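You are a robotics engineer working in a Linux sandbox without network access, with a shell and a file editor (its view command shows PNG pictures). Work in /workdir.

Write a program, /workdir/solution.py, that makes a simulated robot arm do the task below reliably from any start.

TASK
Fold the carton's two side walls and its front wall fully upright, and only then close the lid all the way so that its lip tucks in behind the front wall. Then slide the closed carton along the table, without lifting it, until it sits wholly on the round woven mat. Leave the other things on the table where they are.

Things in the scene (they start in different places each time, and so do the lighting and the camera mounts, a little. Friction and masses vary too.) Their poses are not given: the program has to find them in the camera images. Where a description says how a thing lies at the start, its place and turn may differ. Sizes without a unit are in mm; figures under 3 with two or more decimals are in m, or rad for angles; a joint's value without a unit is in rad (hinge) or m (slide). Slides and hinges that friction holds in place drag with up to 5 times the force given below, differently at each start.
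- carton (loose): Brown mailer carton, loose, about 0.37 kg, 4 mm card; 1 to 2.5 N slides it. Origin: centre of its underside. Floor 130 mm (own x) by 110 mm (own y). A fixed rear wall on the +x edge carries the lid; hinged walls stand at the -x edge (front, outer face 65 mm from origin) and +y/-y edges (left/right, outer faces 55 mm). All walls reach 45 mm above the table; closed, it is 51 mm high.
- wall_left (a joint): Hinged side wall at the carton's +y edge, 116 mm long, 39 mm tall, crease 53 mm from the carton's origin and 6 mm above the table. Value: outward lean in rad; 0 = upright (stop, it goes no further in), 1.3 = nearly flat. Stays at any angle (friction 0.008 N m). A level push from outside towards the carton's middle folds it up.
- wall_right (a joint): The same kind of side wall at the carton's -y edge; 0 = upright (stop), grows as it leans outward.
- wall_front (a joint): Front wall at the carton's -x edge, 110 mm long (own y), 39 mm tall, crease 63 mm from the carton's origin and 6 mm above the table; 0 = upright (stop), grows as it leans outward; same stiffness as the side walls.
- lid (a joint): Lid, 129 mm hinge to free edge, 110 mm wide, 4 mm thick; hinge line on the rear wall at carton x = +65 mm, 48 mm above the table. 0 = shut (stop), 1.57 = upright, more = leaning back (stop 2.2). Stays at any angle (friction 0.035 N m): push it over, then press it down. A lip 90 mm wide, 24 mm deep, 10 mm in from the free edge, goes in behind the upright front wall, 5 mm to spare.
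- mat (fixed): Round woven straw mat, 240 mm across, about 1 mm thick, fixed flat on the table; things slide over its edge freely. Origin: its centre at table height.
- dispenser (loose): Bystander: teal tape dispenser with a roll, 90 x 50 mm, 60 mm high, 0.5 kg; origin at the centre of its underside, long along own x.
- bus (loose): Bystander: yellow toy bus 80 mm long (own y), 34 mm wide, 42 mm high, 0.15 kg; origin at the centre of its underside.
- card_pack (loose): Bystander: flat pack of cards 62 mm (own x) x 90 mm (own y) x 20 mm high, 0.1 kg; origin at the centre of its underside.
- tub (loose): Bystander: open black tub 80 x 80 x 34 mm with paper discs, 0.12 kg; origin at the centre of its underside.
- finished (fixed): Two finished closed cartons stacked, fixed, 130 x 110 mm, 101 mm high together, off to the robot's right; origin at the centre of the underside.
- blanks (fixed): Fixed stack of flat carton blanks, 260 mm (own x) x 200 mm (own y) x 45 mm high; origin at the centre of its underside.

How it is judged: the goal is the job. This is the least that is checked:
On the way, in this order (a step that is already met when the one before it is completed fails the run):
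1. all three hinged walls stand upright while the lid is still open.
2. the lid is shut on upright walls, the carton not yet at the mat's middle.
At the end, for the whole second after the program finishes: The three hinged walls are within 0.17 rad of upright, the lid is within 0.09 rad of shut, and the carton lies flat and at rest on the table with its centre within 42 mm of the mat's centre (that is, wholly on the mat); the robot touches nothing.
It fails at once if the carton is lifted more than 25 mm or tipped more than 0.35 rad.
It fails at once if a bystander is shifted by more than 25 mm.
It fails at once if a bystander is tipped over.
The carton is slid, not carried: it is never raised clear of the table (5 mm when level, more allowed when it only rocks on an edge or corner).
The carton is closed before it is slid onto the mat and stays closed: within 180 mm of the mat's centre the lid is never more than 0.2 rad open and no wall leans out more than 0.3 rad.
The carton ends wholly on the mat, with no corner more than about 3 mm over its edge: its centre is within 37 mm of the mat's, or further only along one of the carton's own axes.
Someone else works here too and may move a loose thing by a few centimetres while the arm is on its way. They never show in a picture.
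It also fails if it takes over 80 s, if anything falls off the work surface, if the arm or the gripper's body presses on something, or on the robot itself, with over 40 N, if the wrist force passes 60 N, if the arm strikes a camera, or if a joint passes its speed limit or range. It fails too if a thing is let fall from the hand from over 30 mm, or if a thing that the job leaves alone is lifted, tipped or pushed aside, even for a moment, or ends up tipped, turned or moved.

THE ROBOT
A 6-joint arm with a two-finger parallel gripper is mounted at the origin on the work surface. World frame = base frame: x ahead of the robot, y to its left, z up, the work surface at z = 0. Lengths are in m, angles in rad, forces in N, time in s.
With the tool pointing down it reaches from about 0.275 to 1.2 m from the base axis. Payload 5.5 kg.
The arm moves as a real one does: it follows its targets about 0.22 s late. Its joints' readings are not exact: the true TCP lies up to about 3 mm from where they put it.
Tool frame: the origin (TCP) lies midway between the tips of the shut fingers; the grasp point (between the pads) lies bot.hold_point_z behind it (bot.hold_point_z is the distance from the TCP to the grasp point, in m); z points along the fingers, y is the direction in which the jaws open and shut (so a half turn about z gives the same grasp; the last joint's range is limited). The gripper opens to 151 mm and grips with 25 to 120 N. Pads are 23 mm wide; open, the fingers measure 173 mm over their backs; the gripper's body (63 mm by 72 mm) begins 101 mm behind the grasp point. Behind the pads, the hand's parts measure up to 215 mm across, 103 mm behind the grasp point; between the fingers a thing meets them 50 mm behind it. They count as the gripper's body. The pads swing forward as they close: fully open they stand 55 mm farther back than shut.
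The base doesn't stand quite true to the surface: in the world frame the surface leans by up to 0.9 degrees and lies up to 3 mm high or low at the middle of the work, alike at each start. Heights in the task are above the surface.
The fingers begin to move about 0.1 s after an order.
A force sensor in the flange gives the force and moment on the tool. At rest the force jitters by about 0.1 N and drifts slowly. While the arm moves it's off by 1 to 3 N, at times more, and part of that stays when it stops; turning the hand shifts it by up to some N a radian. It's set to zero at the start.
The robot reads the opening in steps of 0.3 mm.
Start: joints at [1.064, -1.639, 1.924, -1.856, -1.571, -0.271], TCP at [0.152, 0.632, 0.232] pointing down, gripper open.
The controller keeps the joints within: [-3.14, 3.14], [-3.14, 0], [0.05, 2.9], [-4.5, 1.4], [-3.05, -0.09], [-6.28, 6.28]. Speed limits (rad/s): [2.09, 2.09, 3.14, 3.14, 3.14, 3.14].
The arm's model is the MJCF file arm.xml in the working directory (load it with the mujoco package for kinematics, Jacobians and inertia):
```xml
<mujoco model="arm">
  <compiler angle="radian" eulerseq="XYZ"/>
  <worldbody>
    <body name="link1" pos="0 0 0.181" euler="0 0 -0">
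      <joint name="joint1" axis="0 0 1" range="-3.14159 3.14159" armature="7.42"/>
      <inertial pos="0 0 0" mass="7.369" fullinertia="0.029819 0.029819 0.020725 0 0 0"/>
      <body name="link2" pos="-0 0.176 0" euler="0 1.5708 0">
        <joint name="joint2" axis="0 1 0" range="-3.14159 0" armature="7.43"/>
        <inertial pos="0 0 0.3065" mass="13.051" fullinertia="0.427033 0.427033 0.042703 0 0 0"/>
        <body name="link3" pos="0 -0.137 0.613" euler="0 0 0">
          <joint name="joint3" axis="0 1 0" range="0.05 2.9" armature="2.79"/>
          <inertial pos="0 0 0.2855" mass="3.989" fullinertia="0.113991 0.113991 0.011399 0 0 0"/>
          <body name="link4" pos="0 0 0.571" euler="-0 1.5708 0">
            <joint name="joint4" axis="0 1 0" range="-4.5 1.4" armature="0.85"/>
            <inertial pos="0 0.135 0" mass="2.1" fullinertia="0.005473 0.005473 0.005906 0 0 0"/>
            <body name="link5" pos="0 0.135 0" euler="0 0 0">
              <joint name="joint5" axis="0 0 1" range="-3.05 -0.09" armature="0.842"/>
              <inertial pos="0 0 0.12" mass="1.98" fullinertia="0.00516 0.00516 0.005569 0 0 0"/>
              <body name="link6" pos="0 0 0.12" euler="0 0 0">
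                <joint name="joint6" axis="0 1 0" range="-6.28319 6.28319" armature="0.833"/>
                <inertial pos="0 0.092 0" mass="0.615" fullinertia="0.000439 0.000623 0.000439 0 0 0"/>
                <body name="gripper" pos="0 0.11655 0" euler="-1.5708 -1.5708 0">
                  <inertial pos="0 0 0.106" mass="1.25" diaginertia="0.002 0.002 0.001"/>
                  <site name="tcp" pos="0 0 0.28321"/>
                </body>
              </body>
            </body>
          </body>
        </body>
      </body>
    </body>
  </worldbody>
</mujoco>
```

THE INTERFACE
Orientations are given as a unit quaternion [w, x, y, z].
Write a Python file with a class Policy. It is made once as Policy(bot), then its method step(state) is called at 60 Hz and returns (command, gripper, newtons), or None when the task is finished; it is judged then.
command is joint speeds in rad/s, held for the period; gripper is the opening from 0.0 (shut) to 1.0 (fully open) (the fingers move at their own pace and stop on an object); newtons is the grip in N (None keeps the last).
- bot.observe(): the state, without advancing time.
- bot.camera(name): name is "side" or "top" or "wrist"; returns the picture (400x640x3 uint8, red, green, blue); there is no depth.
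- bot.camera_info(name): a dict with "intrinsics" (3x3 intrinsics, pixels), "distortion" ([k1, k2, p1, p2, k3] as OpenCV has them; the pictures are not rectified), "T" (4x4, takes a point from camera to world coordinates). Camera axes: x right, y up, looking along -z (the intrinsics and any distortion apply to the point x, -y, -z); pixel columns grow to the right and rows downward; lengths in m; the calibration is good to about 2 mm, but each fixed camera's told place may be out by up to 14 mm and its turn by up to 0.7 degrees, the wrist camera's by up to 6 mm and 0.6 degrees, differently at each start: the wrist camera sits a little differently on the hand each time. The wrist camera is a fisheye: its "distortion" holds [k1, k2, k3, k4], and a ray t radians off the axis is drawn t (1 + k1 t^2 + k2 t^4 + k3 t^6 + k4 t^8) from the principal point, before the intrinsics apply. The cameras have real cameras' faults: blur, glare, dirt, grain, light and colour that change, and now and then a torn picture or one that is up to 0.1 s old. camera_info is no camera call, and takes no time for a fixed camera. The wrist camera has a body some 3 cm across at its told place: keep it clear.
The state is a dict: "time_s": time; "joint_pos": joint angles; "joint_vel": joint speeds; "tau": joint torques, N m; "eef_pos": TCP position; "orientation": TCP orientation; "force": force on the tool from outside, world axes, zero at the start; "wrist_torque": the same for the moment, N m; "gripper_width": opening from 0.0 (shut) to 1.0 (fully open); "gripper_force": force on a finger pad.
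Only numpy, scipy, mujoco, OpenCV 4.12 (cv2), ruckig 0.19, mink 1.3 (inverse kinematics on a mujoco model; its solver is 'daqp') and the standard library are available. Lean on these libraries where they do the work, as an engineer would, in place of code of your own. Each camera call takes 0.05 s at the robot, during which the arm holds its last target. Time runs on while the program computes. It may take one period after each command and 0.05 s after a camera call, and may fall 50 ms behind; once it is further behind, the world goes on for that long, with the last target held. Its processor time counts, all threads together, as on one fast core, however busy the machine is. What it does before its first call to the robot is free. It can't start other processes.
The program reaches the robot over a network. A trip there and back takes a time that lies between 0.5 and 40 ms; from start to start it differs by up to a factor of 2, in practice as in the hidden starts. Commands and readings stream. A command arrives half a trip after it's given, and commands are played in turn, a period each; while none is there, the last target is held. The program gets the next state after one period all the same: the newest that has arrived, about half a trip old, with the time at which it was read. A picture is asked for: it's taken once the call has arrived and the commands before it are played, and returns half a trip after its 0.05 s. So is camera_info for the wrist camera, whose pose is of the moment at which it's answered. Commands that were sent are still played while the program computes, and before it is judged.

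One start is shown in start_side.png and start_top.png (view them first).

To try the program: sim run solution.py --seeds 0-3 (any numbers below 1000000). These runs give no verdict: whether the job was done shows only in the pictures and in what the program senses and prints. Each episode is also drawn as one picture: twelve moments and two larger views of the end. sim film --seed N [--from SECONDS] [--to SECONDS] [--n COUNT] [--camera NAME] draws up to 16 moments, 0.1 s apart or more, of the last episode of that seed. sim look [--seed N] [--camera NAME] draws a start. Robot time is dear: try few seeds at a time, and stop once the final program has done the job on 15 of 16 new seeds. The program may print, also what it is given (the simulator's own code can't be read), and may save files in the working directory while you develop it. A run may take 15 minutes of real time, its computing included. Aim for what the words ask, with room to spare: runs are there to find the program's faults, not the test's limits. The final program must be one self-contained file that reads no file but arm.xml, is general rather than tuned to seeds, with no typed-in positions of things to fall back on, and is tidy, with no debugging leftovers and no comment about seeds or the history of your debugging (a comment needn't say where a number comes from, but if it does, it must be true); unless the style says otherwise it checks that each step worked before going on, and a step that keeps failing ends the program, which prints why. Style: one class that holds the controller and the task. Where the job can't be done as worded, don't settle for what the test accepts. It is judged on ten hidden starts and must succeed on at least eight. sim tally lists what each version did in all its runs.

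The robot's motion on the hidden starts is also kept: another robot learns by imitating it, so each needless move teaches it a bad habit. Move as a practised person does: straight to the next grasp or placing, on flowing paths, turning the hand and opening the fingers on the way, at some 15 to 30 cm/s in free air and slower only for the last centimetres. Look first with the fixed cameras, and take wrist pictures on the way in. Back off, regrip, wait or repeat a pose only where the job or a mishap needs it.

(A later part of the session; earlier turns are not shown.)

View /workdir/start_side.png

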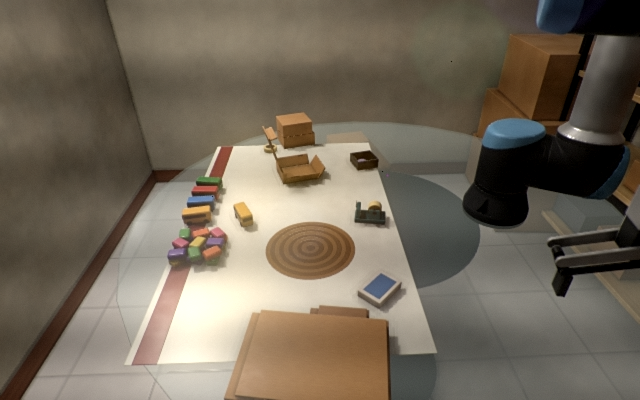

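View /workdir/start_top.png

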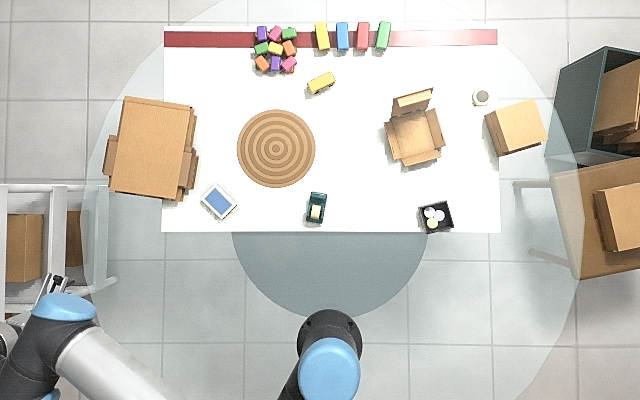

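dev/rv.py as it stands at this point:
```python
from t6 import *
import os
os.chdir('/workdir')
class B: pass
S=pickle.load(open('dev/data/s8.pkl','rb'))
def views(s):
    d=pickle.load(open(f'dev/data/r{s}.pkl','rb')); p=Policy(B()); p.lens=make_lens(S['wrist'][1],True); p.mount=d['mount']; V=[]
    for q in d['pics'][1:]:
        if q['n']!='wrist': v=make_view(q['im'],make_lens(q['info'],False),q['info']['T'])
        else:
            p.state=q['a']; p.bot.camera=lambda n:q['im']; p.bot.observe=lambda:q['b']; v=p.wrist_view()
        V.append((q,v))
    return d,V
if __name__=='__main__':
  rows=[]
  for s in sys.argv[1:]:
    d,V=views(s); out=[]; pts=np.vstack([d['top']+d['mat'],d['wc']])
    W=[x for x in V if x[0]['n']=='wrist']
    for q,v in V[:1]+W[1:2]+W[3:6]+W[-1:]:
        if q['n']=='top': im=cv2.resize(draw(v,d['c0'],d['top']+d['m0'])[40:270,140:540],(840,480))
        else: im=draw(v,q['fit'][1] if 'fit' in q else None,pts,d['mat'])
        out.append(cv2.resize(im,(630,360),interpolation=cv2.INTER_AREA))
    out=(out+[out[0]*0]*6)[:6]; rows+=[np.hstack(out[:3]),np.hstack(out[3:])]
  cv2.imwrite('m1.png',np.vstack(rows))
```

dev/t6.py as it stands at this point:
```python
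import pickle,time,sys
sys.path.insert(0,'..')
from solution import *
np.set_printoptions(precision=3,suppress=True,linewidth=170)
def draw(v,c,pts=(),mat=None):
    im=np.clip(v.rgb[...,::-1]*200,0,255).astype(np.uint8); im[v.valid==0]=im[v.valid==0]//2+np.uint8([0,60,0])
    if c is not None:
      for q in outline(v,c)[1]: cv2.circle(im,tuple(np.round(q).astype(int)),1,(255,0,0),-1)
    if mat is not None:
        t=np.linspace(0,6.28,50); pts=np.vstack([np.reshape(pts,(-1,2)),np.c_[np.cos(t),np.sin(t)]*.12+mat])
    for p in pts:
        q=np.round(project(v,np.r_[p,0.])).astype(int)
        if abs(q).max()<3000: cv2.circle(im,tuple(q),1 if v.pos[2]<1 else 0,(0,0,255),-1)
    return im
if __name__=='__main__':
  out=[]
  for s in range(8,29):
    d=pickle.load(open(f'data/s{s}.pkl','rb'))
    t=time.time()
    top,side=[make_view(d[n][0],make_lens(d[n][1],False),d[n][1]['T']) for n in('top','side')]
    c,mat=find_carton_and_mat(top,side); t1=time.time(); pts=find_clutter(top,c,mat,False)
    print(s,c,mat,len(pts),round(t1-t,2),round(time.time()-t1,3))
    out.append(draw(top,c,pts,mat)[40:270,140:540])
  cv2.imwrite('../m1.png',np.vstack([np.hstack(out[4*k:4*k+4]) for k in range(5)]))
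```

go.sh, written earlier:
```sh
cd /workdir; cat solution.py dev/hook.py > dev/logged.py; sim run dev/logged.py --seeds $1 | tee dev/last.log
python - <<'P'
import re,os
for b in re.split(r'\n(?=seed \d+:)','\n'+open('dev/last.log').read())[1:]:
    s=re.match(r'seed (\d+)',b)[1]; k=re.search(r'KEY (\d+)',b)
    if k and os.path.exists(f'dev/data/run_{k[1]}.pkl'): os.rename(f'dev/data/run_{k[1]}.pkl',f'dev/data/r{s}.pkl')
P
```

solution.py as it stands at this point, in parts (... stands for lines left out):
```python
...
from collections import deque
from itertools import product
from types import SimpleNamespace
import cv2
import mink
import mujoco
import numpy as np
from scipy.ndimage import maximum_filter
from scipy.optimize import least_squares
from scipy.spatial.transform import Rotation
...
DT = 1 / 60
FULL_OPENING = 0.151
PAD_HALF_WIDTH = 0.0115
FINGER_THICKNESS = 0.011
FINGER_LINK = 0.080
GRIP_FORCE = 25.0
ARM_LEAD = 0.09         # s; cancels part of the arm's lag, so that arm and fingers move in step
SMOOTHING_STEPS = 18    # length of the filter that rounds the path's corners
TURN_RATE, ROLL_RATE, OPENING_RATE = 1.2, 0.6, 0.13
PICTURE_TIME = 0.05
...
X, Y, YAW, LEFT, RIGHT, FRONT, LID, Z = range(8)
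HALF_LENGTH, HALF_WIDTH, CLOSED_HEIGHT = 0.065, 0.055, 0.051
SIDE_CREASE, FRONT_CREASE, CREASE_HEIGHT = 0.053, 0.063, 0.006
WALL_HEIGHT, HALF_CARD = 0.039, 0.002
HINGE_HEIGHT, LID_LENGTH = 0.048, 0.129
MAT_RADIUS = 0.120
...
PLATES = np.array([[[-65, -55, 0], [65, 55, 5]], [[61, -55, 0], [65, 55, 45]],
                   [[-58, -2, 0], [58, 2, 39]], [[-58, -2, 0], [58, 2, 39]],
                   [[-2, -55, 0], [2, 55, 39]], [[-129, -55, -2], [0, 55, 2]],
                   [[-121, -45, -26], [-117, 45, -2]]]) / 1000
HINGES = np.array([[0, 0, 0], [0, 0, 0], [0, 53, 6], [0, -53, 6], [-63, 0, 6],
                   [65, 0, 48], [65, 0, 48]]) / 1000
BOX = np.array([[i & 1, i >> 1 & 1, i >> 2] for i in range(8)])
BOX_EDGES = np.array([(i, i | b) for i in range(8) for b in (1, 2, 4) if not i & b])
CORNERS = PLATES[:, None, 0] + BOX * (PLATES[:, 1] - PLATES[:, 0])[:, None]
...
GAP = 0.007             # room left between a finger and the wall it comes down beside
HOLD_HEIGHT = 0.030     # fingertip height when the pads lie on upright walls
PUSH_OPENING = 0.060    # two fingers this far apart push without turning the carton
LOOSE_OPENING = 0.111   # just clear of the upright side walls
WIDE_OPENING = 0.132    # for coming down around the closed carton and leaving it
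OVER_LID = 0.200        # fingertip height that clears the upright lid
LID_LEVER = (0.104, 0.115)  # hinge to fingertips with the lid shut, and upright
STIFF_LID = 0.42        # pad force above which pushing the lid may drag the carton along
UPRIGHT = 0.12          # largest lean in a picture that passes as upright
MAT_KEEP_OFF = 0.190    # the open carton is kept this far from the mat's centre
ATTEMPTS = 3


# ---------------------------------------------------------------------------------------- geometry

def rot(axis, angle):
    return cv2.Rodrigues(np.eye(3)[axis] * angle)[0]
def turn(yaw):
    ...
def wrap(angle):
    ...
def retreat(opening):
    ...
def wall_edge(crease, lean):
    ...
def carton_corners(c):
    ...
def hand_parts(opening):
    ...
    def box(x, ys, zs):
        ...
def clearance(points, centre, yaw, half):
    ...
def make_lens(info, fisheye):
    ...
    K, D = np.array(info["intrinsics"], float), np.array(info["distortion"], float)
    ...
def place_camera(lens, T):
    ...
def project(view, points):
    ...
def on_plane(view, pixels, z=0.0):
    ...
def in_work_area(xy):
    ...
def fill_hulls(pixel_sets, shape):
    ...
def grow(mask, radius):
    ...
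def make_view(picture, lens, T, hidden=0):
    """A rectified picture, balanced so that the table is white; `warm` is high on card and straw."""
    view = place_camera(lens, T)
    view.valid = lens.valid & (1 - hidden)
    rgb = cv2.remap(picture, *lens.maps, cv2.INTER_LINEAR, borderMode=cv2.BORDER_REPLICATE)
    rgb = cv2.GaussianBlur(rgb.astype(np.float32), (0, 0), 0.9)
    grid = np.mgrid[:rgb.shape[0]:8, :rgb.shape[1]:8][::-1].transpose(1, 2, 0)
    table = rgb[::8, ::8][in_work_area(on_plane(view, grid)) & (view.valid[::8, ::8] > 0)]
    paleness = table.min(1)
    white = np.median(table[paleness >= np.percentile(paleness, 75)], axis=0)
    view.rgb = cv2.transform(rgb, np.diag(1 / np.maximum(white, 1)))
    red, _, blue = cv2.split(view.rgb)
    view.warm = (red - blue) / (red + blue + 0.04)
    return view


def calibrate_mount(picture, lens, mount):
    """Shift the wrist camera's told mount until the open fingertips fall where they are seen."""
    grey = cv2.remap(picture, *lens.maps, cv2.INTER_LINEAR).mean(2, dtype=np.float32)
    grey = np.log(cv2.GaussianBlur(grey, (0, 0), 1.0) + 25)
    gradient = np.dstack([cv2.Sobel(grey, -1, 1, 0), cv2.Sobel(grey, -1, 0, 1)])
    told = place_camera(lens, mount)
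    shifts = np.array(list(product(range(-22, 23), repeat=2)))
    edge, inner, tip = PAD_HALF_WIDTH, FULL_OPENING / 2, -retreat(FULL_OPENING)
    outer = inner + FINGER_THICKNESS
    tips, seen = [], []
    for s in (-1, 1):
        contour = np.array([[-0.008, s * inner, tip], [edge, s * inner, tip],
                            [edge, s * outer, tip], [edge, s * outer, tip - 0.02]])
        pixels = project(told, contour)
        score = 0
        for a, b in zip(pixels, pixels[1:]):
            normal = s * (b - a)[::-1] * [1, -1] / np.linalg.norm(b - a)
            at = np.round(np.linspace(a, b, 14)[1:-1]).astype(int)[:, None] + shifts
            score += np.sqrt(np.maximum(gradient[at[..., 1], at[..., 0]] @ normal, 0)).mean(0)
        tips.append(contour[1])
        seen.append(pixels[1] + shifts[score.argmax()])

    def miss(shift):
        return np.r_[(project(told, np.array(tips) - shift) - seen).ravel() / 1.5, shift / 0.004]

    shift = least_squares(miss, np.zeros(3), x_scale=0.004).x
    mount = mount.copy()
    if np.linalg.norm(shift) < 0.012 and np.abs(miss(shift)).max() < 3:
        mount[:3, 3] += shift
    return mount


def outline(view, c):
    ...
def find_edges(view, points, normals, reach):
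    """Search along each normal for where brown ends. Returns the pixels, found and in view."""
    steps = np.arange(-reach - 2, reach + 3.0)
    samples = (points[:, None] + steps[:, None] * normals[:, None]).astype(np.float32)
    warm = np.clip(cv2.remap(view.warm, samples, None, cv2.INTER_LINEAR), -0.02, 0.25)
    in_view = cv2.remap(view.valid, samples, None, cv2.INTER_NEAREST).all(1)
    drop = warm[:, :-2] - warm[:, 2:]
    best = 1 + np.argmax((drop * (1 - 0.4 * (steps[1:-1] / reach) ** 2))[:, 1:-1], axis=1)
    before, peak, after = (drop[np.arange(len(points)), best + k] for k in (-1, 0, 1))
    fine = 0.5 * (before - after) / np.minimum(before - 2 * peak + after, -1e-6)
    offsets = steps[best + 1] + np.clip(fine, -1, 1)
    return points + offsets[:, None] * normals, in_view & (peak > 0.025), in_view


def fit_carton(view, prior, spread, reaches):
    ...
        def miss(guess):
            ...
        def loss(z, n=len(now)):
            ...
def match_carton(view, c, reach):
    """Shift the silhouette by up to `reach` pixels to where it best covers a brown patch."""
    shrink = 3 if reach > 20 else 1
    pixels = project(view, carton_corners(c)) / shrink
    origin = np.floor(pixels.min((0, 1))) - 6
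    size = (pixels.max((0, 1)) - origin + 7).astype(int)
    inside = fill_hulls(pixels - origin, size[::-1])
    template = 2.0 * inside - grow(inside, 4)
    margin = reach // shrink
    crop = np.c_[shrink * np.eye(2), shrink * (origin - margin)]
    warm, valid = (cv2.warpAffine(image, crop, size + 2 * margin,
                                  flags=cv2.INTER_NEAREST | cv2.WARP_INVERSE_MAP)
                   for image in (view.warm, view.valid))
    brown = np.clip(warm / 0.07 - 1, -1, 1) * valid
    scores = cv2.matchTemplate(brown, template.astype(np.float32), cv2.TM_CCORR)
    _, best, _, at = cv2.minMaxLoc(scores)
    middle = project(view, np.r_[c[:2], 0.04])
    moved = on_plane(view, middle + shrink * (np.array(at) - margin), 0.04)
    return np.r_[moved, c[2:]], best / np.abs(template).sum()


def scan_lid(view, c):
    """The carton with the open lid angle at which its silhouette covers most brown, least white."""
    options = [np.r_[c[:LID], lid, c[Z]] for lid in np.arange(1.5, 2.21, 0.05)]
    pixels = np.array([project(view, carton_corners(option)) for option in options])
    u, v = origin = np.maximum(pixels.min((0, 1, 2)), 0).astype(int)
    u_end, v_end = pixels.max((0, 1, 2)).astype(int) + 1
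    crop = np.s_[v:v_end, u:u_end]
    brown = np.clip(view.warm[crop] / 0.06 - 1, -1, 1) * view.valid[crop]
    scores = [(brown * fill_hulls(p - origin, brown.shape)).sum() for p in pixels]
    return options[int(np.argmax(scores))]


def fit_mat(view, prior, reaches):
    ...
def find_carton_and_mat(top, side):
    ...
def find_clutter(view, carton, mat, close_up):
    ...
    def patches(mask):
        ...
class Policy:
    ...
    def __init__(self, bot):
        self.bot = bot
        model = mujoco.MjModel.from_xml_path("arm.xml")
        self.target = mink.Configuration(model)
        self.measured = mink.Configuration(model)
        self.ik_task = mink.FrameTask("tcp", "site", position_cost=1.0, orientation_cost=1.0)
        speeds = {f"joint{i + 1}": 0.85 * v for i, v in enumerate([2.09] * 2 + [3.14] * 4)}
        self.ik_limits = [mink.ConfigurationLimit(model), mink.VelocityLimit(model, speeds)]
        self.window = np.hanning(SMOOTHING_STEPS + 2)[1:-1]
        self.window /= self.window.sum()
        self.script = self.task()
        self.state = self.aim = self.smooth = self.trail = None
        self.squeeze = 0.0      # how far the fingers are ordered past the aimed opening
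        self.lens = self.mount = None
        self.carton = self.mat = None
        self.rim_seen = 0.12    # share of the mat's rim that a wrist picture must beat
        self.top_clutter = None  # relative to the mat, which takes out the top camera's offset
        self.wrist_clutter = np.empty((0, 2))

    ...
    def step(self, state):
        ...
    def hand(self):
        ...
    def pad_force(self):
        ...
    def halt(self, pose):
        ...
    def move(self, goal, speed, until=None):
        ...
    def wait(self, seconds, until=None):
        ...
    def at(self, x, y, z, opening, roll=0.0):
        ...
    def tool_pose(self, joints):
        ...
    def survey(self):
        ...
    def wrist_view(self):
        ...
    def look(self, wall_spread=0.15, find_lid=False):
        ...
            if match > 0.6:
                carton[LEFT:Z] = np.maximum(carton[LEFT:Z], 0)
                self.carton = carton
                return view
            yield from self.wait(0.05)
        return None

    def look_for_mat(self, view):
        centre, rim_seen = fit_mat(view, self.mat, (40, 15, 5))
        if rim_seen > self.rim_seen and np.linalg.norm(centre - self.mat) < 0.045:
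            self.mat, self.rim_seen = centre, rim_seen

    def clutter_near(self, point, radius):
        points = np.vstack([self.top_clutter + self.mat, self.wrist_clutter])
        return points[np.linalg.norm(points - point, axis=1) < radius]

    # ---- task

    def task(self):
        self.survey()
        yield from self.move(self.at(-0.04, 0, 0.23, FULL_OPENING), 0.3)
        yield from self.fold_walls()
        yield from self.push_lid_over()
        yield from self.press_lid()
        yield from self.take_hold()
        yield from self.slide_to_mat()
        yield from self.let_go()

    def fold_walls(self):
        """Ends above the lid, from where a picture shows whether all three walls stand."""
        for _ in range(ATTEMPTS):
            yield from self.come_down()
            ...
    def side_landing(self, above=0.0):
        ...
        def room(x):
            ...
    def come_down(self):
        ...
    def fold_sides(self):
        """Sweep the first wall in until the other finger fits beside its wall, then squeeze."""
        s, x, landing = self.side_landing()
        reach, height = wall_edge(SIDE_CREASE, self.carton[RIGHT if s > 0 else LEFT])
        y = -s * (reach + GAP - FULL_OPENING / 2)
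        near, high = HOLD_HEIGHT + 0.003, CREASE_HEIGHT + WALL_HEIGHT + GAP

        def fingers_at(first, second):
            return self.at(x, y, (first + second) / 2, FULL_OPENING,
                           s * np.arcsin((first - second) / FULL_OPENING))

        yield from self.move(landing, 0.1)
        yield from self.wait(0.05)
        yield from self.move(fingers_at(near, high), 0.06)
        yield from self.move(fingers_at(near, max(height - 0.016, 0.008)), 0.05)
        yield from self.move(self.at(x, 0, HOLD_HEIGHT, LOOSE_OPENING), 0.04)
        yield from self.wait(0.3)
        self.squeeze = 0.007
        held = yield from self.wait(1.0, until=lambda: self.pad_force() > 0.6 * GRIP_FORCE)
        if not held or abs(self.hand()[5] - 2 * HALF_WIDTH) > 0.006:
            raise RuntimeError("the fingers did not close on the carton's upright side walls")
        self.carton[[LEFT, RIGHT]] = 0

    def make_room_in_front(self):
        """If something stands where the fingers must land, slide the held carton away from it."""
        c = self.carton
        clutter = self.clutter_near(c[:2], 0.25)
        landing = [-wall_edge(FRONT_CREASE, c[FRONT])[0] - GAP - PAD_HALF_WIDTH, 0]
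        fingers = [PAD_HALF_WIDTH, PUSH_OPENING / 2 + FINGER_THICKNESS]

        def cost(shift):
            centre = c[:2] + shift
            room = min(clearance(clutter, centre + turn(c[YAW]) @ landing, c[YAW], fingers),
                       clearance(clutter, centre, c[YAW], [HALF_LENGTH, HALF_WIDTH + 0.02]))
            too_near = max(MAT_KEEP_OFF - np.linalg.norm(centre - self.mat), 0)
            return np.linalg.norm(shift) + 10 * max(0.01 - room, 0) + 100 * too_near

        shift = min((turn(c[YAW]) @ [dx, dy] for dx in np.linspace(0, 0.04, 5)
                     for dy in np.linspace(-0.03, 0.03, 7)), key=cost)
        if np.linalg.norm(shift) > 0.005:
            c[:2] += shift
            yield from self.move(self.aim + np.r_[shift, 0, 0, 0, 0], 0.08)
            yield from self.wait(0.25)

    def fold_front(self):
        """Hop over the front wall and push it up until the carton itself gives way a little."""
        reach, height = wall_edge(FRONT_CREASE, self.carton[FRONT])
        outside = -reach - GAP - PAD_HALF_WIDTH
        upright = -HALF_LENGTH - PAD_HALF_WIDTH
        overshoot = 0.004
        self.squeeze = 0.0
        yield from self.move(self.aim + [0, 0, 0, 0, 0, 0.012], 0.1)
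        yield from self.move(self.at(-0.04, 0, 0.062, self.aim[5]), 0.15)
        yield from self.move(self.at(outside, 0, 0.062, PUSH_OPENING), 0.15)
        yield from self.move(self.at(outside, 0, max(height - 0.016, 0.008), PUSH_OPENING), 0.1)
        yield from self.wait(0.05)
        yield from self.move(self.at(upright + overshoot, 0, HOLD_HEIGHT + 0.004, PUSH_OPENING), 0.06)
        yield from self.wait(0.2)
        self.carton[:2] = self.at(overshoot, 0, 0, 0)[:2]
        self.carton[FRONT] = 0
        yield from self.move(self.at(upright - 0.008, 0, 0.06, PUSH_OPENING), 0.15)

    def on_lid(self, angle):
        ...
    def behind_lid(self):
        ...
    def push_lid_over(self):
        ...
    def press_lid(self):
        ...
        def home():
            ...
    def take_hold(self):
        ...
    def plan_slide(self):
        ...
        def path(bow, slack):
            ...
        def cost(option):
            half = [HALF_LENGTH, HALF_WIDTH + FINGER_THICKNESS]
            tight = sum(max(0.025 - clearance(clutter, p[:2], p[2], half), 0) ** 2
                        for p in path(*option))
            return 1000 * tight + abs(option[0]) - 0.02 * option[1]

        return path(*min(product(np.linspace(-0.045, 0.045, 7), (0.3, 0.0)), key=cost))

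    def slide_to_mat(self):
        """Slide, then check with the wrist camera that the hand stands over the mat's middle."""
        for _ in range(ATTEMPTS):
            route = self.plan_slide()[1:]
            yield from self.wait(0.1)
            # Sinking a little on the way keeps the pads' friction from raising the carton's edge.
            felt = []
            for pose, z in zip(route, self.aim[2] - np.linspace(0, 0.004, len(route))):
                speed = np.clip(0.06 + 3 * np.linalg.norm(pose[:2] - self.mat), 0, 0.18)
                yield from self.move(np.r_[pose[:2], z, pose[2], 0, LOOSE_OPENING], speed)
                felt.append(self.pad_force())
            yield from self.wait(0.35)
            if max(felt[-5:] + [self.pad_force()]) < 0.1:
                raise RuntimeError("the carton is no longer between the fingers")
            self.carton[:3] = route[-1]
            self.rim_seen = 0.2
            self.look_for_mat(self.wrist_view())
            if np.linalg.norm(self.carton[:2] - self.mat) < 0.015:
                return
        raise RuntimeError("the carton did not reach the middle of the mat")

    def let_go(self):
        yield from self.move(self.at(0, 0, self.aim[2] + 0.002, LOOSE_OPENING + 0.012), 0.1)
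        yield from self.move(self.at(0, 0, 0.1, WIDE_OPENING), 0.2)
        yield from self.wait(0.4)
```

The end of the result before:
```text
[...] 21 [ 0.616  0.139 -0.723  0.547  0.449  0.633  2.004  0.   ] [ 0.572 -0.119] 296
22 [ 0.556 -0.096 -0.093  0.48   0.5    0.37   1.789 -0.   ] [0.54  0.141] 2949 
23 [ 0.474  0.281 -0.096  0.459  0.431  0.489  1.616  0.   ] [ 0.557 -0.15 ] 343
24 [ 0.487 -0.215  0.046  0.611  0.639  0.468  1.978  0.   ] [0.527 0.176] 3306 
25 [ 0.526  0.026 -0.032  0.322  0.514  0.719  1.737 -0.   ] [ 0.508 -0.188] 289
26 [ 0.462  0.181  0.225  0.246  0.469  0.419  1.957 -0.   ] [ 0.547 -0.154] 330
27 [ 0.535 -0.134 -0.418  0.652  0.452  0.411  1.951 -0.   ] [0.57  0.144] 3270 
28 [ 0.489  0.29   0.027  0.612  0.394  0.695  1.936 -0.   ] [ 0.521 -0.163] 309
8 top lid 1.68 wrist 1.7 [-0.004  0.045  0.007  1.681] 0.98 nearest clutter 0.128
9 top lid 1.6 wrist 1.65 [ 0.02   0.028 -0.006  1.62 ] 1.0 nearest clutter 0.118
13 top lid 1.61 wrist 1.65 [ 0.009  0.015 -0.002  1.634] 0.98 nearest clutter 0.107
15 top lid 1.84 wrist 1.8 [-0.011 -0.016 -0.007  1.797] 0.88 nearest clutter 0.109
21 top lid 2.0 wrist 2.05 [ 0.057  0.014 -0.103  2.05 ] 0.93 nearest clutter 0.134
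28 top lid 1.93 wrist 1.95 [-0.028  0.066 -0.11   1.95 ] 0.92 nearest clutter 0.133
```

```bash
cd /workdir; python - <<'E'
t=open('solution.py').read()
def rep(a,b):
    global t
    assert t.count(a)==1,(t.count(a),a); t=t.replace(a,b)
def between(a,b,new):
    global t
    i=t.index(a); j=t.index(b,i) if b else len(t); t=t[:i]+new+t[j:]
between("    def look_for_mat","    def clutter_near",'''    def look_for_mat(self, view):
        """Take the mat's centre from this view if it shows more of the rim than any before."""
        centre, rim_seen = fit_mat(view, self.mat, (40, 15, 5))
        better = rim_seen > self.rim_seen and np.linalg.norm(centre - self.mat) < 0.045
        if better:
            self.mat, self.rim_seen = centre, rim_seen
        return better

''')
between("        self.squeeze = 0.007","    def make_room",'''        yield from self.grip()
        self.carton[[LEFT, RIGHT]] = 0

    def grip(self):
        self.squeeze = 0.007
        held = yield from self.wait(1.0, until=lambda: self.pad_force() > 0.6 * GRIP_FORCE)
        if not held or abs(self.hand()[5] - 2 * HALF_WIDTH) > 0.006:
            raise RuntimeError("the fingers did not close on the carton's upright side walls")

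    def drag(self, shift):
        """Slide the gripped carton a short way."""
        self.carton[:2] += shift
        yield from self.move(self.aim + np.r_[shift, 0, 0, 0, 0], 0.08)
        yield from self.wait(0.25)

''')
between("            c[:2] += shift","    def fold_front","            yield from self.drag(shift)\n\n")
rep("""        yield from self.slide_to_mat()
        yield from self.let_go()
""","""        try:
            yield from self.slide_to_mat()
        except RuntimeError:
            yield from self.let_go()
            raise
        yield from self.let_go()
""")
between("    def slide_to_mat","    def let_go",'''    def slide_to_mat(self):
        """Slide, then check with the wrist camera that the carton stands on the mat's middle."""
        route = self.plan_slide()[1:]
        yield from self.wait(0.1)
        felt = []
        # Sinking a little on the way keeps the pads' friction from raising the carton's edge.
        for pose, z in zip(route, HOLD_HEIGHT - np.linspace(0, 0.004, len(route))):
            speed = min(0.06 + 3 * np.linalg.norm(pose[:2] - self.mat), 0.18)
            yield from self.move(np.r_[pose[:2], z, pose[2], 0, LOOSE_OPENING], speed)
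            felt.append(self.pad_force())
        self.carton[:3] = route[-1]
        yield from self.wait(0.35)
        if max(felt[-5:]) < 0.1:
            raise RuntimeError("the carton is no longer between the fingers")
        for _ in range(ATTEMPTS):
            self.rim_seen = MIN_RIM
            if self.look_for_mat(self.wrist_view()):
                short = self.mat - self.carton[:2]
                if np.linalg.norm(short) < 0.015:
                    return
                yield from self.grip()
                yield from self.drag(short)
            yield from self.wait(0.1)
        raise RuntimeError("the carton was not seen to reach the middle of the mat")

''')
rep("    def let_go(self):\n","    def let_go(self):\n        self.squeeze = 0.0\n")
rep("self.rim_seen = 0.12    # share of the mat's rim that a wrist picture must beat","self.rim_seen = MIN_RIM")
rep("ATTEMPTS = 3","MIN_RIM = 0.12          # least share of the mat's rim from which to take its centre\nATTEMPTS = 3")
open('solution.py','w').write(t)
E
bash dev/go.sh 21,8,18,25
```

```text
seed 21: ran (17.99 s, 0.13 s of it while the program computed)
  peaks (forces smoothed over 0.04 s; joint_speed as a share of its limit): {'wrist_N': 16.03, 'joint_speed': 0.34}
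  printed:
    KEY 536689 [ 0.616  0.139 -0.722  0.549  0.446  0.634  2.002 -0.   ] [ 0.572 -0.119] mount [  86.09    -0.534 -220.956] n 3
      2.82 fit z=0.212 [ 0.602  0.126 -0.721  0.553  0.415  0.645  2.01   0.003] 0.77
           mat [ 0.557 -0.129] 0.39
      3.32 fit z=0.152 [ 0.601  0.126 -0.722  0.524  0.405  0.622  2.009  0.004] 0.78
           mat [ 0.558 -0.128] 0.27
      3.76 fit z=0.105 [ 0.601  0.125 -0.724  0.495  0.378  0.602  2.009  0.005] 0.82
    3.76-5.39 fold_sides hand [ 28.689 108.36 ] F [-1.3 -1.5 -2.5] [1.4 4.3 7.3] g 6.2
    5.39-7.66 fold_front hand [34.373 60.019] F [  0.   -4.8 -27. ] [12.6  0.   0. ] g 28.2
      8.94 fit z=0.200 [ 0.601  0.125 -0.717  0.023  0.023 -0.058  2.063 -0.002] 0.88
           mat [ 0.559 -0.128] 0.72
      10.62 fit z=0.154 [ 0.601  0.125 -0.721  0.028  0.015  0.032  1.312 -0.003] 0.68
    8.94-10.62 push_lid_over hand [154.26   60.019] F [-0.5 -2.6 -2.5] [2.7 2.1 2.5] g 0.8
    10.62-12.32 press_lid hand [52.015 60.019] F [-3.   0.  -1.5] [0.  2.8 2.2] g 1.4
      13.00 fit z=0.069 [ 0.602  0.131 -0.617  0.023  0.023 -0.008  0.025 -0.004] 0.38
      13.10 fit z=0.067 [ 0.602  0.13  -0.626  0.023  0.023 -0.014  0.03  -0.005] 0.35
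      13.21 fit z=0.066 [ 0.595  0.129 -0.731  0.014  0.016 -0.    -0.033  0.005] 0.78
           mat [ 0.559 -0.126] 0.17
    12.32-13.72 take_hold hand [ 43.796 131.718] F [-5.1 -1.8 -6.1] [2.6 0.4 8.3] g 7.1
           mat [ 0.558 -0.131] 0.42
    13.72-15.82 slide_to_mat hand [ 26.007 110.955] F [-1.2 -0.2 -1. ] [2.5 4.6 3.7] g 1.8
    end 16.69 [ 0.56  -0.128  0.1   -0.438 -0.     0.132] mat [ 0.558 -0.131] max cpu [0.056 0.064 0.066 0.344]
seed 8: ran (17.81 s, 0.14 s of it while the program computed)
  peaks (forces smoothed over 0.04 s; joint_speed as a share of its limit): {'wrist_N': 20.61, 'joint_speed': 0.56}; upsets: ['carton was moved 16 mm at 2.3 s']
  printed:
    KEY 701003 [ 0.488  0.181  0.248  0.533  0.39   0.39   1.679 -0.   ] [ 0.573 -0.181] mount [  89.731    2.252 -221.218] n 3
      2.53 fit z=0.212 [ 0.496  0.201  0.237  0.522  0.397  0.421  1.679 -0.002] 0.96
           mat [ 0.567 -0.173] 0.46
      3.08 fit z=0.151 [ 0.496  0.201  0.235  0.527  0.407  0.421  1.681 -0.002] 0.93
           mat [ 0.566 -0.174] 0.2
      3.52 fit z=0.106 [ 0.495  0.201  0.238  0.502  0.405  0.417  1.681 -0.001] 0.9
    3.52-5.17 fold_sides hand [ 28.661 108.684] F [-0.7 -5.5 -2.3] [1.4 1.7 1.8] g 2.0
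    5.17-7.27 fold_front hand [34.259 60.019] F [ -1.9   0.  -22.7] [8.  3.9 0. ] g 29.3
      8.57 fit z=0.200 [ 0.501  0.205  0.232  0.034  0.018 -0.033  1.691 -0.005] 0.99
           mat [ 0.569 -0.172] 0.47
      9.66 fit z=0.155 [ 0.498  0.204  0.228  0.043  0.009  0.022  1.354 -0.005] 0.82
    8.57-9.66 push_lid_over hand [155.094  60.019] F [-0.5 -1.  -0.9] [4.3 1.9 3.7] g 1.0
    9.66-11.39 press_lid hand [51.797 60.019] F [-3.4 -1.7 -2.1] [0.1 0.  0.6] g 1.7
      12.09 fit z=0.069 [ 0.499  0.203  0.231  0.036  0.018  0.003  0.005 -0.   ] 0.98
    11.39-12.66 take_hold hand [ 44.67  131.718] F [-8.1 -1.3 -7.7] [ 4.2  1.  14.3] g 10.6
           mat [ 0.572 -0.172] 0.53
    12.66-15.63 slide_to_mat hand [ 25.926 110.955] F [-1.7 -0.6 -2.7] [2.1 3.5 3.1] g 1.8
    end 16.5 [ 0.569 -0.172  0.1    0.231 -0.001  0.132] mat [ 0.572 -0.172] max cpu [0.053 0.059 0.067 0.343]
seed 18: ran (18.52 s, 0.15 s of it while the program computed)
  peaks (forces smoothed over 0.04 s; joint_speed as a share of its limit): {'wrist_N': 16.06, 'joint_speed': 0.41}; upsets: ['carton was moved 35 mm at 3.0 s']
  printed:
    KEY 812530 [ 0.505 -0.095 -0.498  0.281  0.327  0.538  1.938 -0.   ] [0.549 0.188] mount [  91.311   -0.746 -218.612] n 3
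      3.31 fit z=0.212 [ 0.531 -0.088 -0.513  0.351  0.424  0.607  1.941 -0.001] 0.9
           mat [0.548 0.179] 0.67
      3.89 fit z=0.149 [ 0.531 -0.088 -0.512  0.354  0.429  0.608  1.94  -0.001] 0.92
           mat [0.548 0.179] 0.42
      4.33 fit z=0.106 [ 0.531 -0.088 -0.513  0.378  0.437  0.617  1.94  -0.002] 0.86
           mat [0.548 0.18 ] 0.28
    4.33-5.92 fold_sides hand [ 28.638 108.684] F [-1.4 -1.4 -3.1] [1.2 1.  1.5] g 0.4
    5.92-8.20 fold_front hand [34.2   60.019] F [ -3.5  -6.  -23.4] [8.1 0.4 0. ] g 29.0
      9.49 fit z=0.200 [ 0.536 -0.09  -0.504  0.044 -0.025 -0.047  1.946  0.002] 0.79
           mat [0.549 0.18 ] 0.49
      11.00 fit z=0.155 [ 0.534 -0.089 -0.517  0.065 -0.01   0.009  1.347 -0.002] 0.9
    9.49-11.00 push_lid_over hand [155.075  60.019] F [-0.7 -1.2 -1.6] [4.3 2.1 3.4] g 1.1
    11.00-12.73 press_lid hand [51.779 60.019] F [-3.2 -0.6 -0.4] [0.5 2.6 2.5] g 0.8
      13.43 fit z=0.069 [ 0.535 -0.09  -0.518  0.044 -0.    -0.001  0.012 -0.001] 1.0
           mat [0.548 0.18 ] 0.34
    12.73-13.99 take_hold hand [ 44.681 131.718] F [-6.  -1.9 -4.5] [ 2.8  2.6 12.6] g 8.4
           mat [0.544 0.18 ] 0.48
    13.99-16.34 slide_to_mat hand [ 26.177 110.955] F [-3.3 -7.1 -1.1] [1.2 0.  4.3] g 2.5
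    end 17.21 [ 0.549  0.179  0.1   -0.352  0.     0.132] mat [0.544 0.18 ] max cpu [0.058 0.059 0.062 0.338]
seed 25: ran (17.89 s, 0.14 s of it while the program computed)
  peaks (forces smoothed over 0.04 s; joint_speed as a share of its limit): {'wrist_N': 18.01, 'joint_speed': 0.47}
  printed:
    KEY 112878 [ 0.526  0.026 -0.031  0.32   0.511  0.733  1.735 -0.   ] [ 0.508 -0.188] mount [  90.542    4.2   -221.457] n 3
      3.02 fit z=0.210 [ 0.538  0.027 -0.042  0.406  0.57   0.807  1.75  -0.   ] 0.82
           mat [ 0.519 -0.188] 0.78
      3.57 fit z=0.150 [ 0.538  0.027 -0.043  0.403  0.587  0.724  1.751  0.   ] 0.87
           mat [ 0.519 -0.188] 0.45
      4.02 fit z=0.103 [ 0.538  0.028 -0.042  0.394  0.589  0.718  1.751 -0.001] 0.81
           mat [ 0.518 -0.187] 0.28
    4.02-5.70 fold_sides hand [ 28.632 108.684] F [-0.2 -0.9 -1.4] [1.8 4.2 2.3] g 2.0
    5.70-8.07 fold_front hand [34.23  60.019] F [ -1.2  -3.1 -22.4] [8.6 0.  0. ] g 29.2
      9.36 fit z=0.200 [ 0.538  0.028 -0.049  0.026  0.071 -0.145  1.821 -0.008] 0.87
           mat [ 0.518 -0.188] 0.84
      10.63 fit z=0.155 [ 0.54   0.028 -0.045  0.021  0.04   0.04   1.306 -0.003] 0.74
    9.36-10.63 push_lid_over hand [155.011  60.019] F [-1.6 -1.5 -1.2] [2.5 1.  2.4] g 0.5
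    10.63-12.37 press_lid hand [51.802 60.019] F [-1.7 -0.4 -1.4] [1.3 1.3 2.2] g 1.7
      13.06 fit z=0.069 [ 0.54   0.027 -0.07   0.039  0.08  -0.021  0.014 -0.003] 0.8
           mat [ 0.519 -0.188] 0.48
    12.37-13.66 take_hold hand [ 44.703 131.718] F [-6.9 -1.1 -7.4] [ 3.4  1.3 12.4] g 9.4
           mat [ 0.52  -0.187] 0.53
    13.66-15.72 slide_to_mat hand [ 25.959 110.955] F [-0.9 -0.8 -2.8] [1.6 4.3 3.1] g 1.9
    end 16.58 [ 0.519 -0.188  0.1   -0.07  -0.001  0.132] mat [ 0.52  -0.187] max cpu [0.052 0.058 0.06  0.346]
seed 8 drawn, picture: /workdir/pics/film_34_8.png
seed 18 drawn, picture: /workdir/pics/film_34_18.png
seed 21 drawn, picture: /workdir/pics/film_34_21.png
seed 25 drawn, picture: /workdir/pics/film_34_25.png
4 run
```

```bash
cd /workdir/dev; cat > t10.py <<'E'
from rv import *
out=[]
for s,i in eval(sys.argv[1]):
    d,V=views(s); W=[x for x in V if x[0]['n']=='wrist']; q,v=W[i]
    out.append(np.hstack([draw(v,q['fit'][1])[40:400,180:660],cv2.applyColorMap(np.clip(v.warm*400+100,0,255).astype(np.uint8),cv2.COLORMAP_JET)[40:400,180:660]]))
cv2.imwrite('m1.png',np.vstack([np.hstack(out[k:k+2]) for k in range(0,len(out),2)]))
E
python t10.py "[(21,5),(21,7),(25,5),(25,3),(21,4),(21,1),(25,0),(18,3)]"
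```

View /workdir/m1.png

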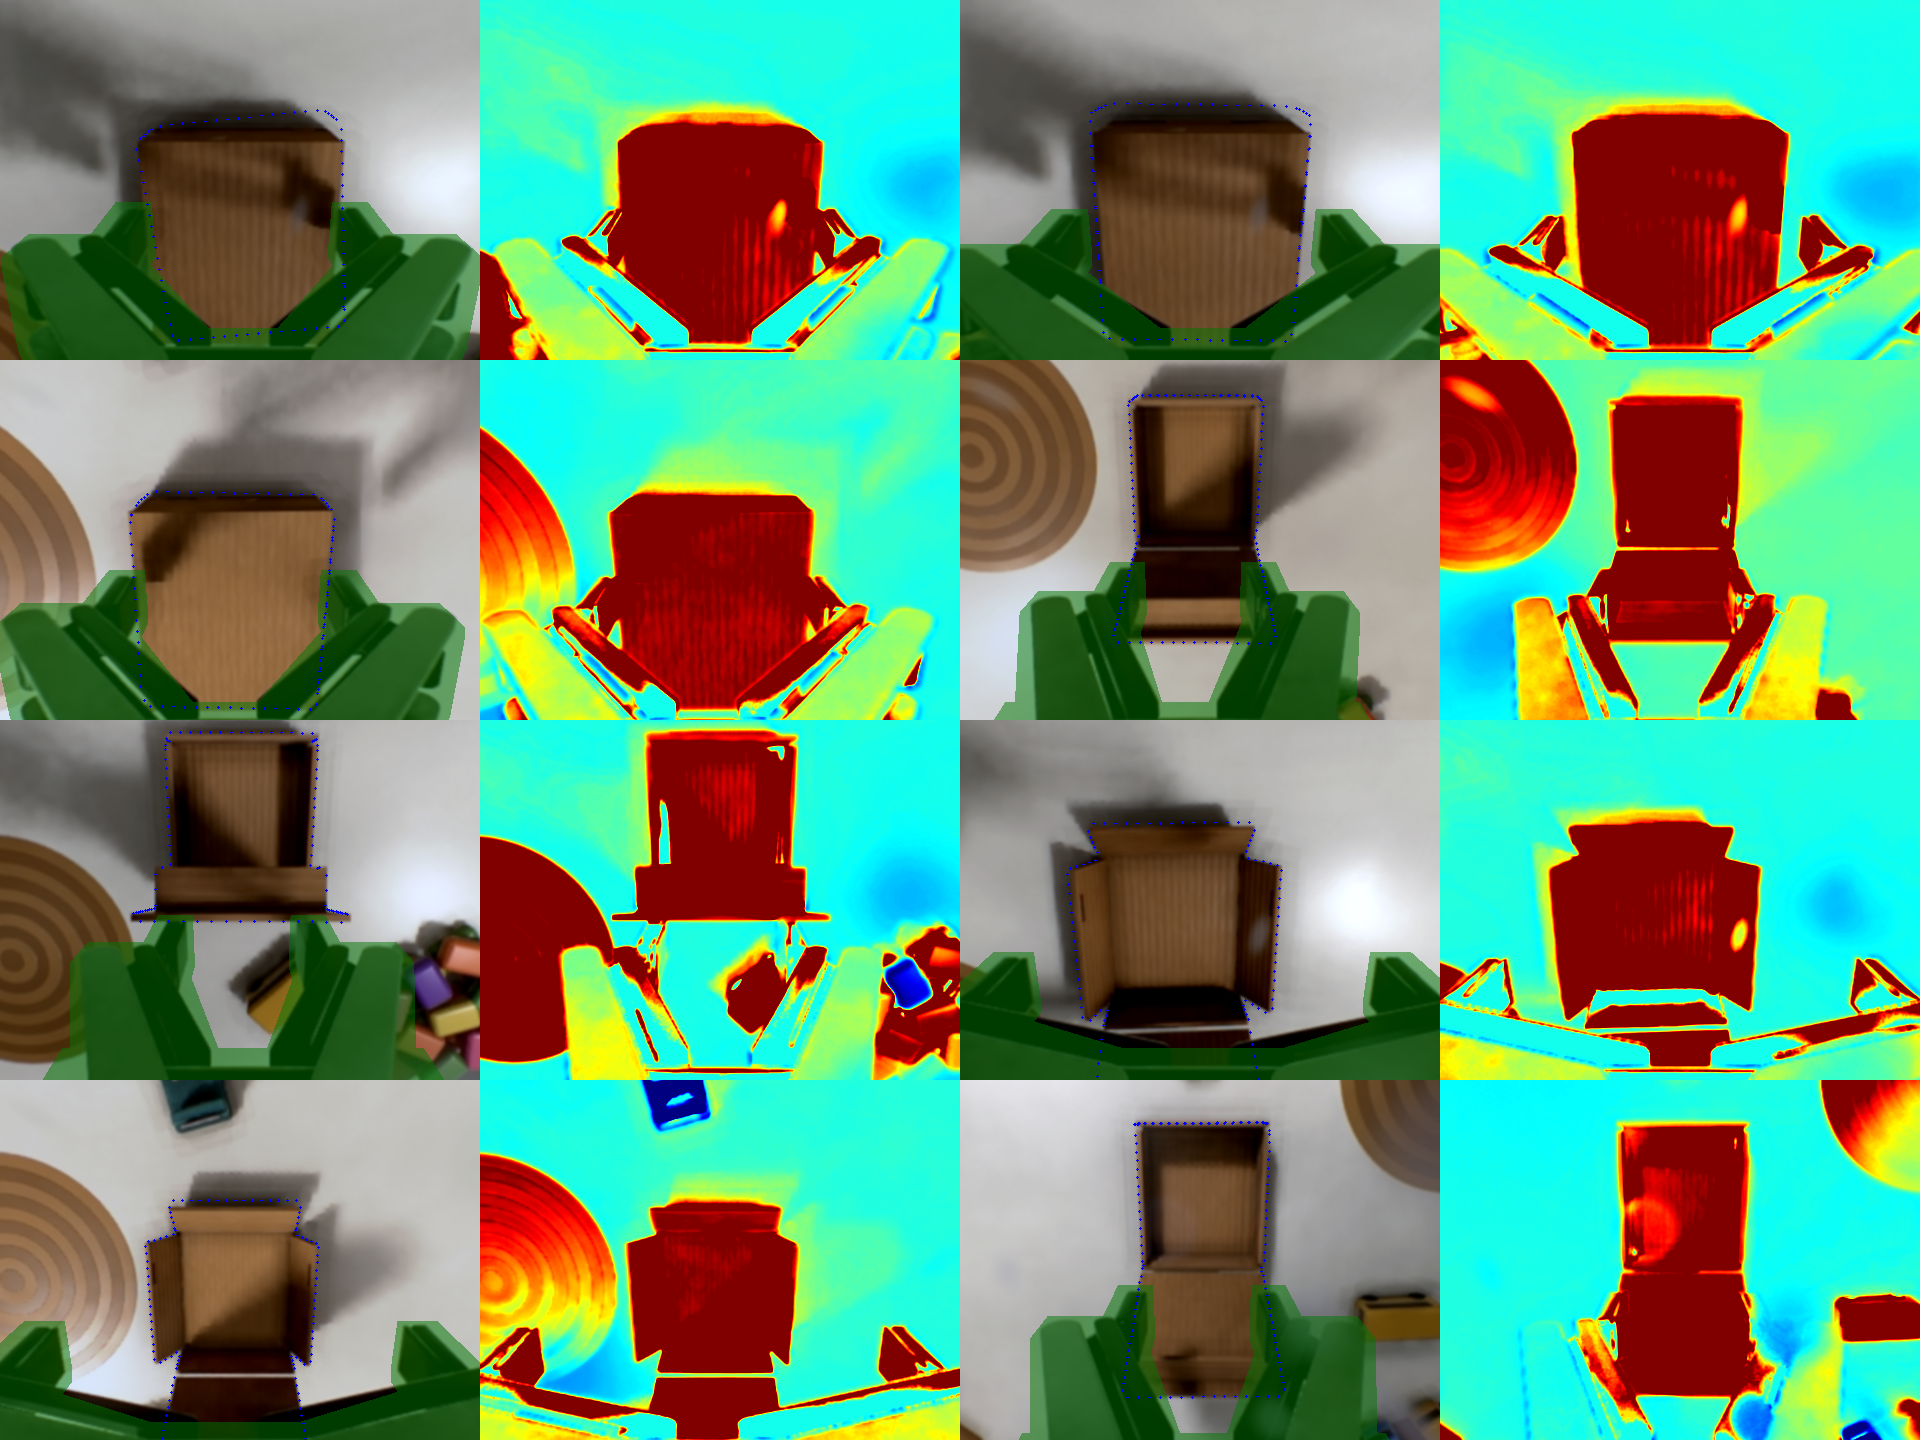

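```bash
cd /workdir; python - <<'E'
t=open('solution.py').read()
def rep(a,b):
    global t
    assert t.count(a)==1,(t.count(a),a); t=t.replace(a,b)
rep('''    """A rectified picture, balanced so that the table is white; `warm` is high on card and straw."""''','''    """A rectified picture, balanced so that the table is white. `warm` is near zero on the table
    and about `card` on card and straw."""''')
rep('''    table = rgb[::8, ::8][in_work_area(on_plane(view, grid)) & (view.valid[::8, ::8] > 0)]
''','''    work = in_work_area(on_plane(view, grid)) & (view.valid[::8, ::8] > 0)
    table = rgb[::8, ::8][work]
''')
rep('''(red + blue + 0.04)
''','''(red + blue + 0.04)
    warm = view.warm[::8, ::8][work]
    view.card = float(np.percentile(np.r_[warm[warm > 0.1], 0.2], 70))
''')
rep("cv2.INTER_LINEAR), -0.02, 0.25)","cv2.INTER_LINEAR), -0.02, view.card)")
rep("np.clip(warm / 0.07 - 1, -1, 1)","brownness(view, warm)")
rep("np.clip(view.warm[crop] / 0.06 - 1, -1, 1)","brownness(view, view.warm[crop])")
rep("def calibrate_mount",'''def brownness(view, warm):
    """From -1 on the table to +1 on card."""
    return np.clip(warm / (0.3 * view.card) - 1, -1, 1)


def calibrate_mount''')
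open('solution.py','w').write(t)
E
cd dev; cat > t11.py <<'E'
from rv import *
A=[]
for s in sys.argv[1:]:
    d,V=views(s); W=[x for x in V if 'fit' in x[0]]
    for q,v in W:
        p,c0,m0,sp=q['fit']; g,_=match_carton(v,p,75); c,m=fit_carton(v,g,sp,(16,10,5,3)); A.append((m0,m))
        print(s,round(v.card,2),round(m0,2),round(m,2),c)
print(np.mean(A,0),np.min(A,0))
E
python t11.py 8 15 18 21 25 28 13; python t6.py | cut -c1-80
```

```text
8 0.39 0.96 0.88 [ 0.497  0.202  0.232  0.537  0.379  0.334  1.683 -0.008]
8 0.43 0.93 0.91 [ 0.497  0.201  0.233  0.556  0.351  0.427  1.685 -0.007]
8 0.47 0.9 0.82 [ 0.496  0.201  0.234  0.512  0.343  0.33   1.681 -0.004]
8 0.36 0.99 0.95 [ 0.503  0.206  0.229  0.031 -0.011 -0.192  1.692 -0.011]
8 0.37 0.82 0.84 [ 0.501  0.204  0.23   0.04  -0.004  0.018  1.329 -0.003]
8 0.39 0.98 0.98 [ 0.5    0.203  0.23   0.035  0.018  0.002  0.003 -0.001]
15 0.37 0.84 0.81 [ 0.493  0.074 -0.639  0.723  0.571  0.663  1.847 -0.007]
15 0.38 0.82 0.76 [ 0.492  0.076 -0.64   0.73   0.567  0.642  1.835 -0.005]
15 0.4 0.91 0.84 [ 0.493  0.077 -0.633  0.678  0.626  0.649  1.837 -0.004]
15 0.45 0.87 0.88 [ 0.498  0.074 -0.644 -0.057 -0.019 -0.007  1.828 -0.005]
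15 0.23 1.0 1.0 [ 0.496  0.072 -0.636 -0.018 -0.02  -0.003  0.003 -0.003]
18 0.59 0.9 0.88 [ 0.533 -0.088 -0.514  0.379  0.368  0.52   1.935 -0.008]
18 0.59 0.92 0.89 [ 0.534 -0.089 -0.512  0.424  0.41   0.53   1.94  -0.011]
18 0.49 0.86 0.86 [ 0.533 -0.089 -0.515  0.415  0.44   0.556  1.943 -0.008]
18 0.46 0.79 0.91 [ 0.538 -0.092 -0.514  0.063 -0.1   -0.207  1.953 -0.005]
18 0.52 0.9 0.85 [ 0.537 -0.089 -0.524  0.046 -0.044  0.012  1.338 -0.007]
18 0.53 1.0 1.0 [ 0.535 -0.09  -0.519  0.041  0.    -0.001  0.005 -0.001]
21 0.59 0.77 0.79 [ 0.603  0.125 -0.722  0.495  0.425  0.623  2.011 -0.003]
21 0.6 0.78 0.78 [ 0.602  0.125 -0.723  0.489  0.41   0.6    2.012 -0.001]
21 0.57 0.82 0.83 [ 0.602  0.125 -0.726  0.505  0.394  0.59   2.009 -0.001]
21 0.57 0.88 0.83 [ 0.606  0.123 -0.722 -0.063  0.059  0.075  2.023 -0.007]
21 0.57 0.68 0.64 [ 0.6    0.126 -0.708 -0.014 -0.001  0.029  1.34  -0.009]
21 0.61 0.38 0.91 [ 0.603  0.123 -0.721  0.023  0.023 -0.009  0.03  -0.004]
21 0.6 0.35 0.96 [ 0.603  0.123 -0.722  0.023  0.035 -0.016 -0.004  0.001]
21 0.58 0.78 0.8 [ 0.603  0.123 -0.719  0.023  0.015 -0.01  -0.001  0.001]
25 0.43 0.82 0.83 [ 0.539  0.027 -0.045  0.406  0.56   0.768  1.753 -0.007]
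25 0.4 0.87 0.85 [ 0.539  0.028 -0.046  0.409  0.549  0.698  1.751 -0.004]
25 0.43 0.81 0.85 [ 0.539  0.028 -0.043  0.4    0.52   0.698  1.751 -0.003]
25 0.47 0.87 0.9 [ 0.538  0.029 -0.049 -0.009  0.003 -0.047  1.802 -0.009]
25 0.47 0.74 0.66 [ 0.541  0.028 -0.043  0.008  0.035  0.024  1.307 -0.006]
25 0.38 0.8 0.95 [ 0.541  0.028 -0.057  0.04   0.082 -0.018  0.015 -0.004]
28 0.29 0.91 0.8 [ 0.499  0.274  0.012  0.644  0.385  0.645  1.937 -0.006]
28 0.3 0.94 0.82 [ 0.5    0.275  0.014  0.659  0.46   0.663  1.934 -0.006]
28 0.29 0.92 0.88 [ 0.5    0.275  0.014  0.665  0.447  0.652  1.934 -0.003]
28 0.35 0.93 0.93 [ 0.512  0.278  0.012 -0.029  0.064 -0.108  1.934 -0.005]
28 0.32 0.79 0.76 [ 0.514  0.275  0.007 -0.028  0.051 -0.1    0.    -0.001]
13 0.41 0.94 0.91 [ 0.465 -0.263 -0.134  0.646  0.422  0.633  1.679 -0.006]
13 0.44 0.92 0.88 [ 0.466 -0.263 -0.13   0.628  0.442  0.648  1.698 -0.006]
13 0.42 0.91 0.87 [ 0.465 -0.263 -0.134  0.614  0.433  0.636  1.68  -0.004]
13 0.41 0.99 0.98 [ 0.475 -0.255 -0.136  0.014  0.029 -0.119  1.65  -0.017]
13 0.36 1.0 1.0 [ 0.472 -0.254 -0.138  0.019  0.032  0.006  0.001 -0.001]
[0.853 0.865] [0.348 0.644]
8 [ 0.488  0.181  0.244  0.529  0.352  0.367  1.662 -0.   ] [ 0.573 -0.181] 3193
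9 [ 0.487 -0.198 -0.018  0.435  0.456  0.258  1.595 -0.   ] [0.588 0.156] 3160 0
10 [ 0.614  0.227 -0.023  0.614  0.59   0.371  1.817 -0.   ] [ 0.548 -0.185] 310
11 [ 0.438  0.261 -0.331  0.628  0.377  0.439  1.86  -0.   ] [ 0.513 -0.136] 271
12 [ 0.496 -0.25  -0.256  0.692  0.202  0.504  1.642 -0.   ] [0.539 0.208] 2984 
13 [ 0.496 -0.229 -0.13   0.68   0.395  0.583  1.614 -0.   ] [0.588 0.201] 3065 
14 [ 0.634 -0.094  0.232  0.602  0.475  0.388  1.856 -0.   ] [0.566 0.167] 2954 
15 [ 0.488  0.086 -0.622  0.639  0.551  0.675  1.835 -0.   ] [ 0.554 -0.183] 325
16 [ 0.518 -0.318 -0.192  0.708  0.284  0.56   1.644 -0.   ] [0.546 0.148] 2858 
17 [ 0.503  0.184 -0.042  0.267  0.411  0.498  1.613 -0.   ] [ 0.516 -0.16 ] 307
18 [ 0.505 -0.095 -0.496  0.28   0.322  0.54   1.935 -0.   ] [0.549 0.188] 2964 
19 [ 0.553 -0.245 -0.516  0.764  0.516  0.527  1.753 -0.   ] [0.555 0.209] 3049 
20 [ 0.465 -0.15  -0.061  0.51   0.483  0.392  1.703 -0.   ] [0.533 0.149] 3225 
21 [ 0.617  0.139 -0.725  0.525  0.454  0.632  1.997 -0.   ] [ 0.572 -0.119] 296
22 [ 0.556 -0.096 -0.093  0.475  0.495  0.371  1.788 -0.   ] [0.54  0.141] 2949 
23 [ 0.474  0.281 -0.1    0.432  0.423  0.489  1.615  0.   ] [ 0.557 -0.15 ] 343
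24 [ 0.487 -0.215  0.049  0.59   0.618  0.425  1.972 -0.   ] [0.527 0.176] 3306 
25 [ 0.526  0.026 -0.031  0.311  0.513  0.721  1.734 -0.   ] [ 0.508 -0.188] 289
26 [ 0.462  0.181  0.223  0.245  0.453  0.415  1.952 -0.   ] [ 0.547 -0.154] 330
27 [ 0.534 -0.134 -0.415  0.633  0.423  0.405  1.949 -0.   ] [0.57  0.144] 3270 
28 [ 0.489  0.29   0.025  0.595  0.38   0.687  1.934 -0.   ] [ 0.521 -0.163] 309
```

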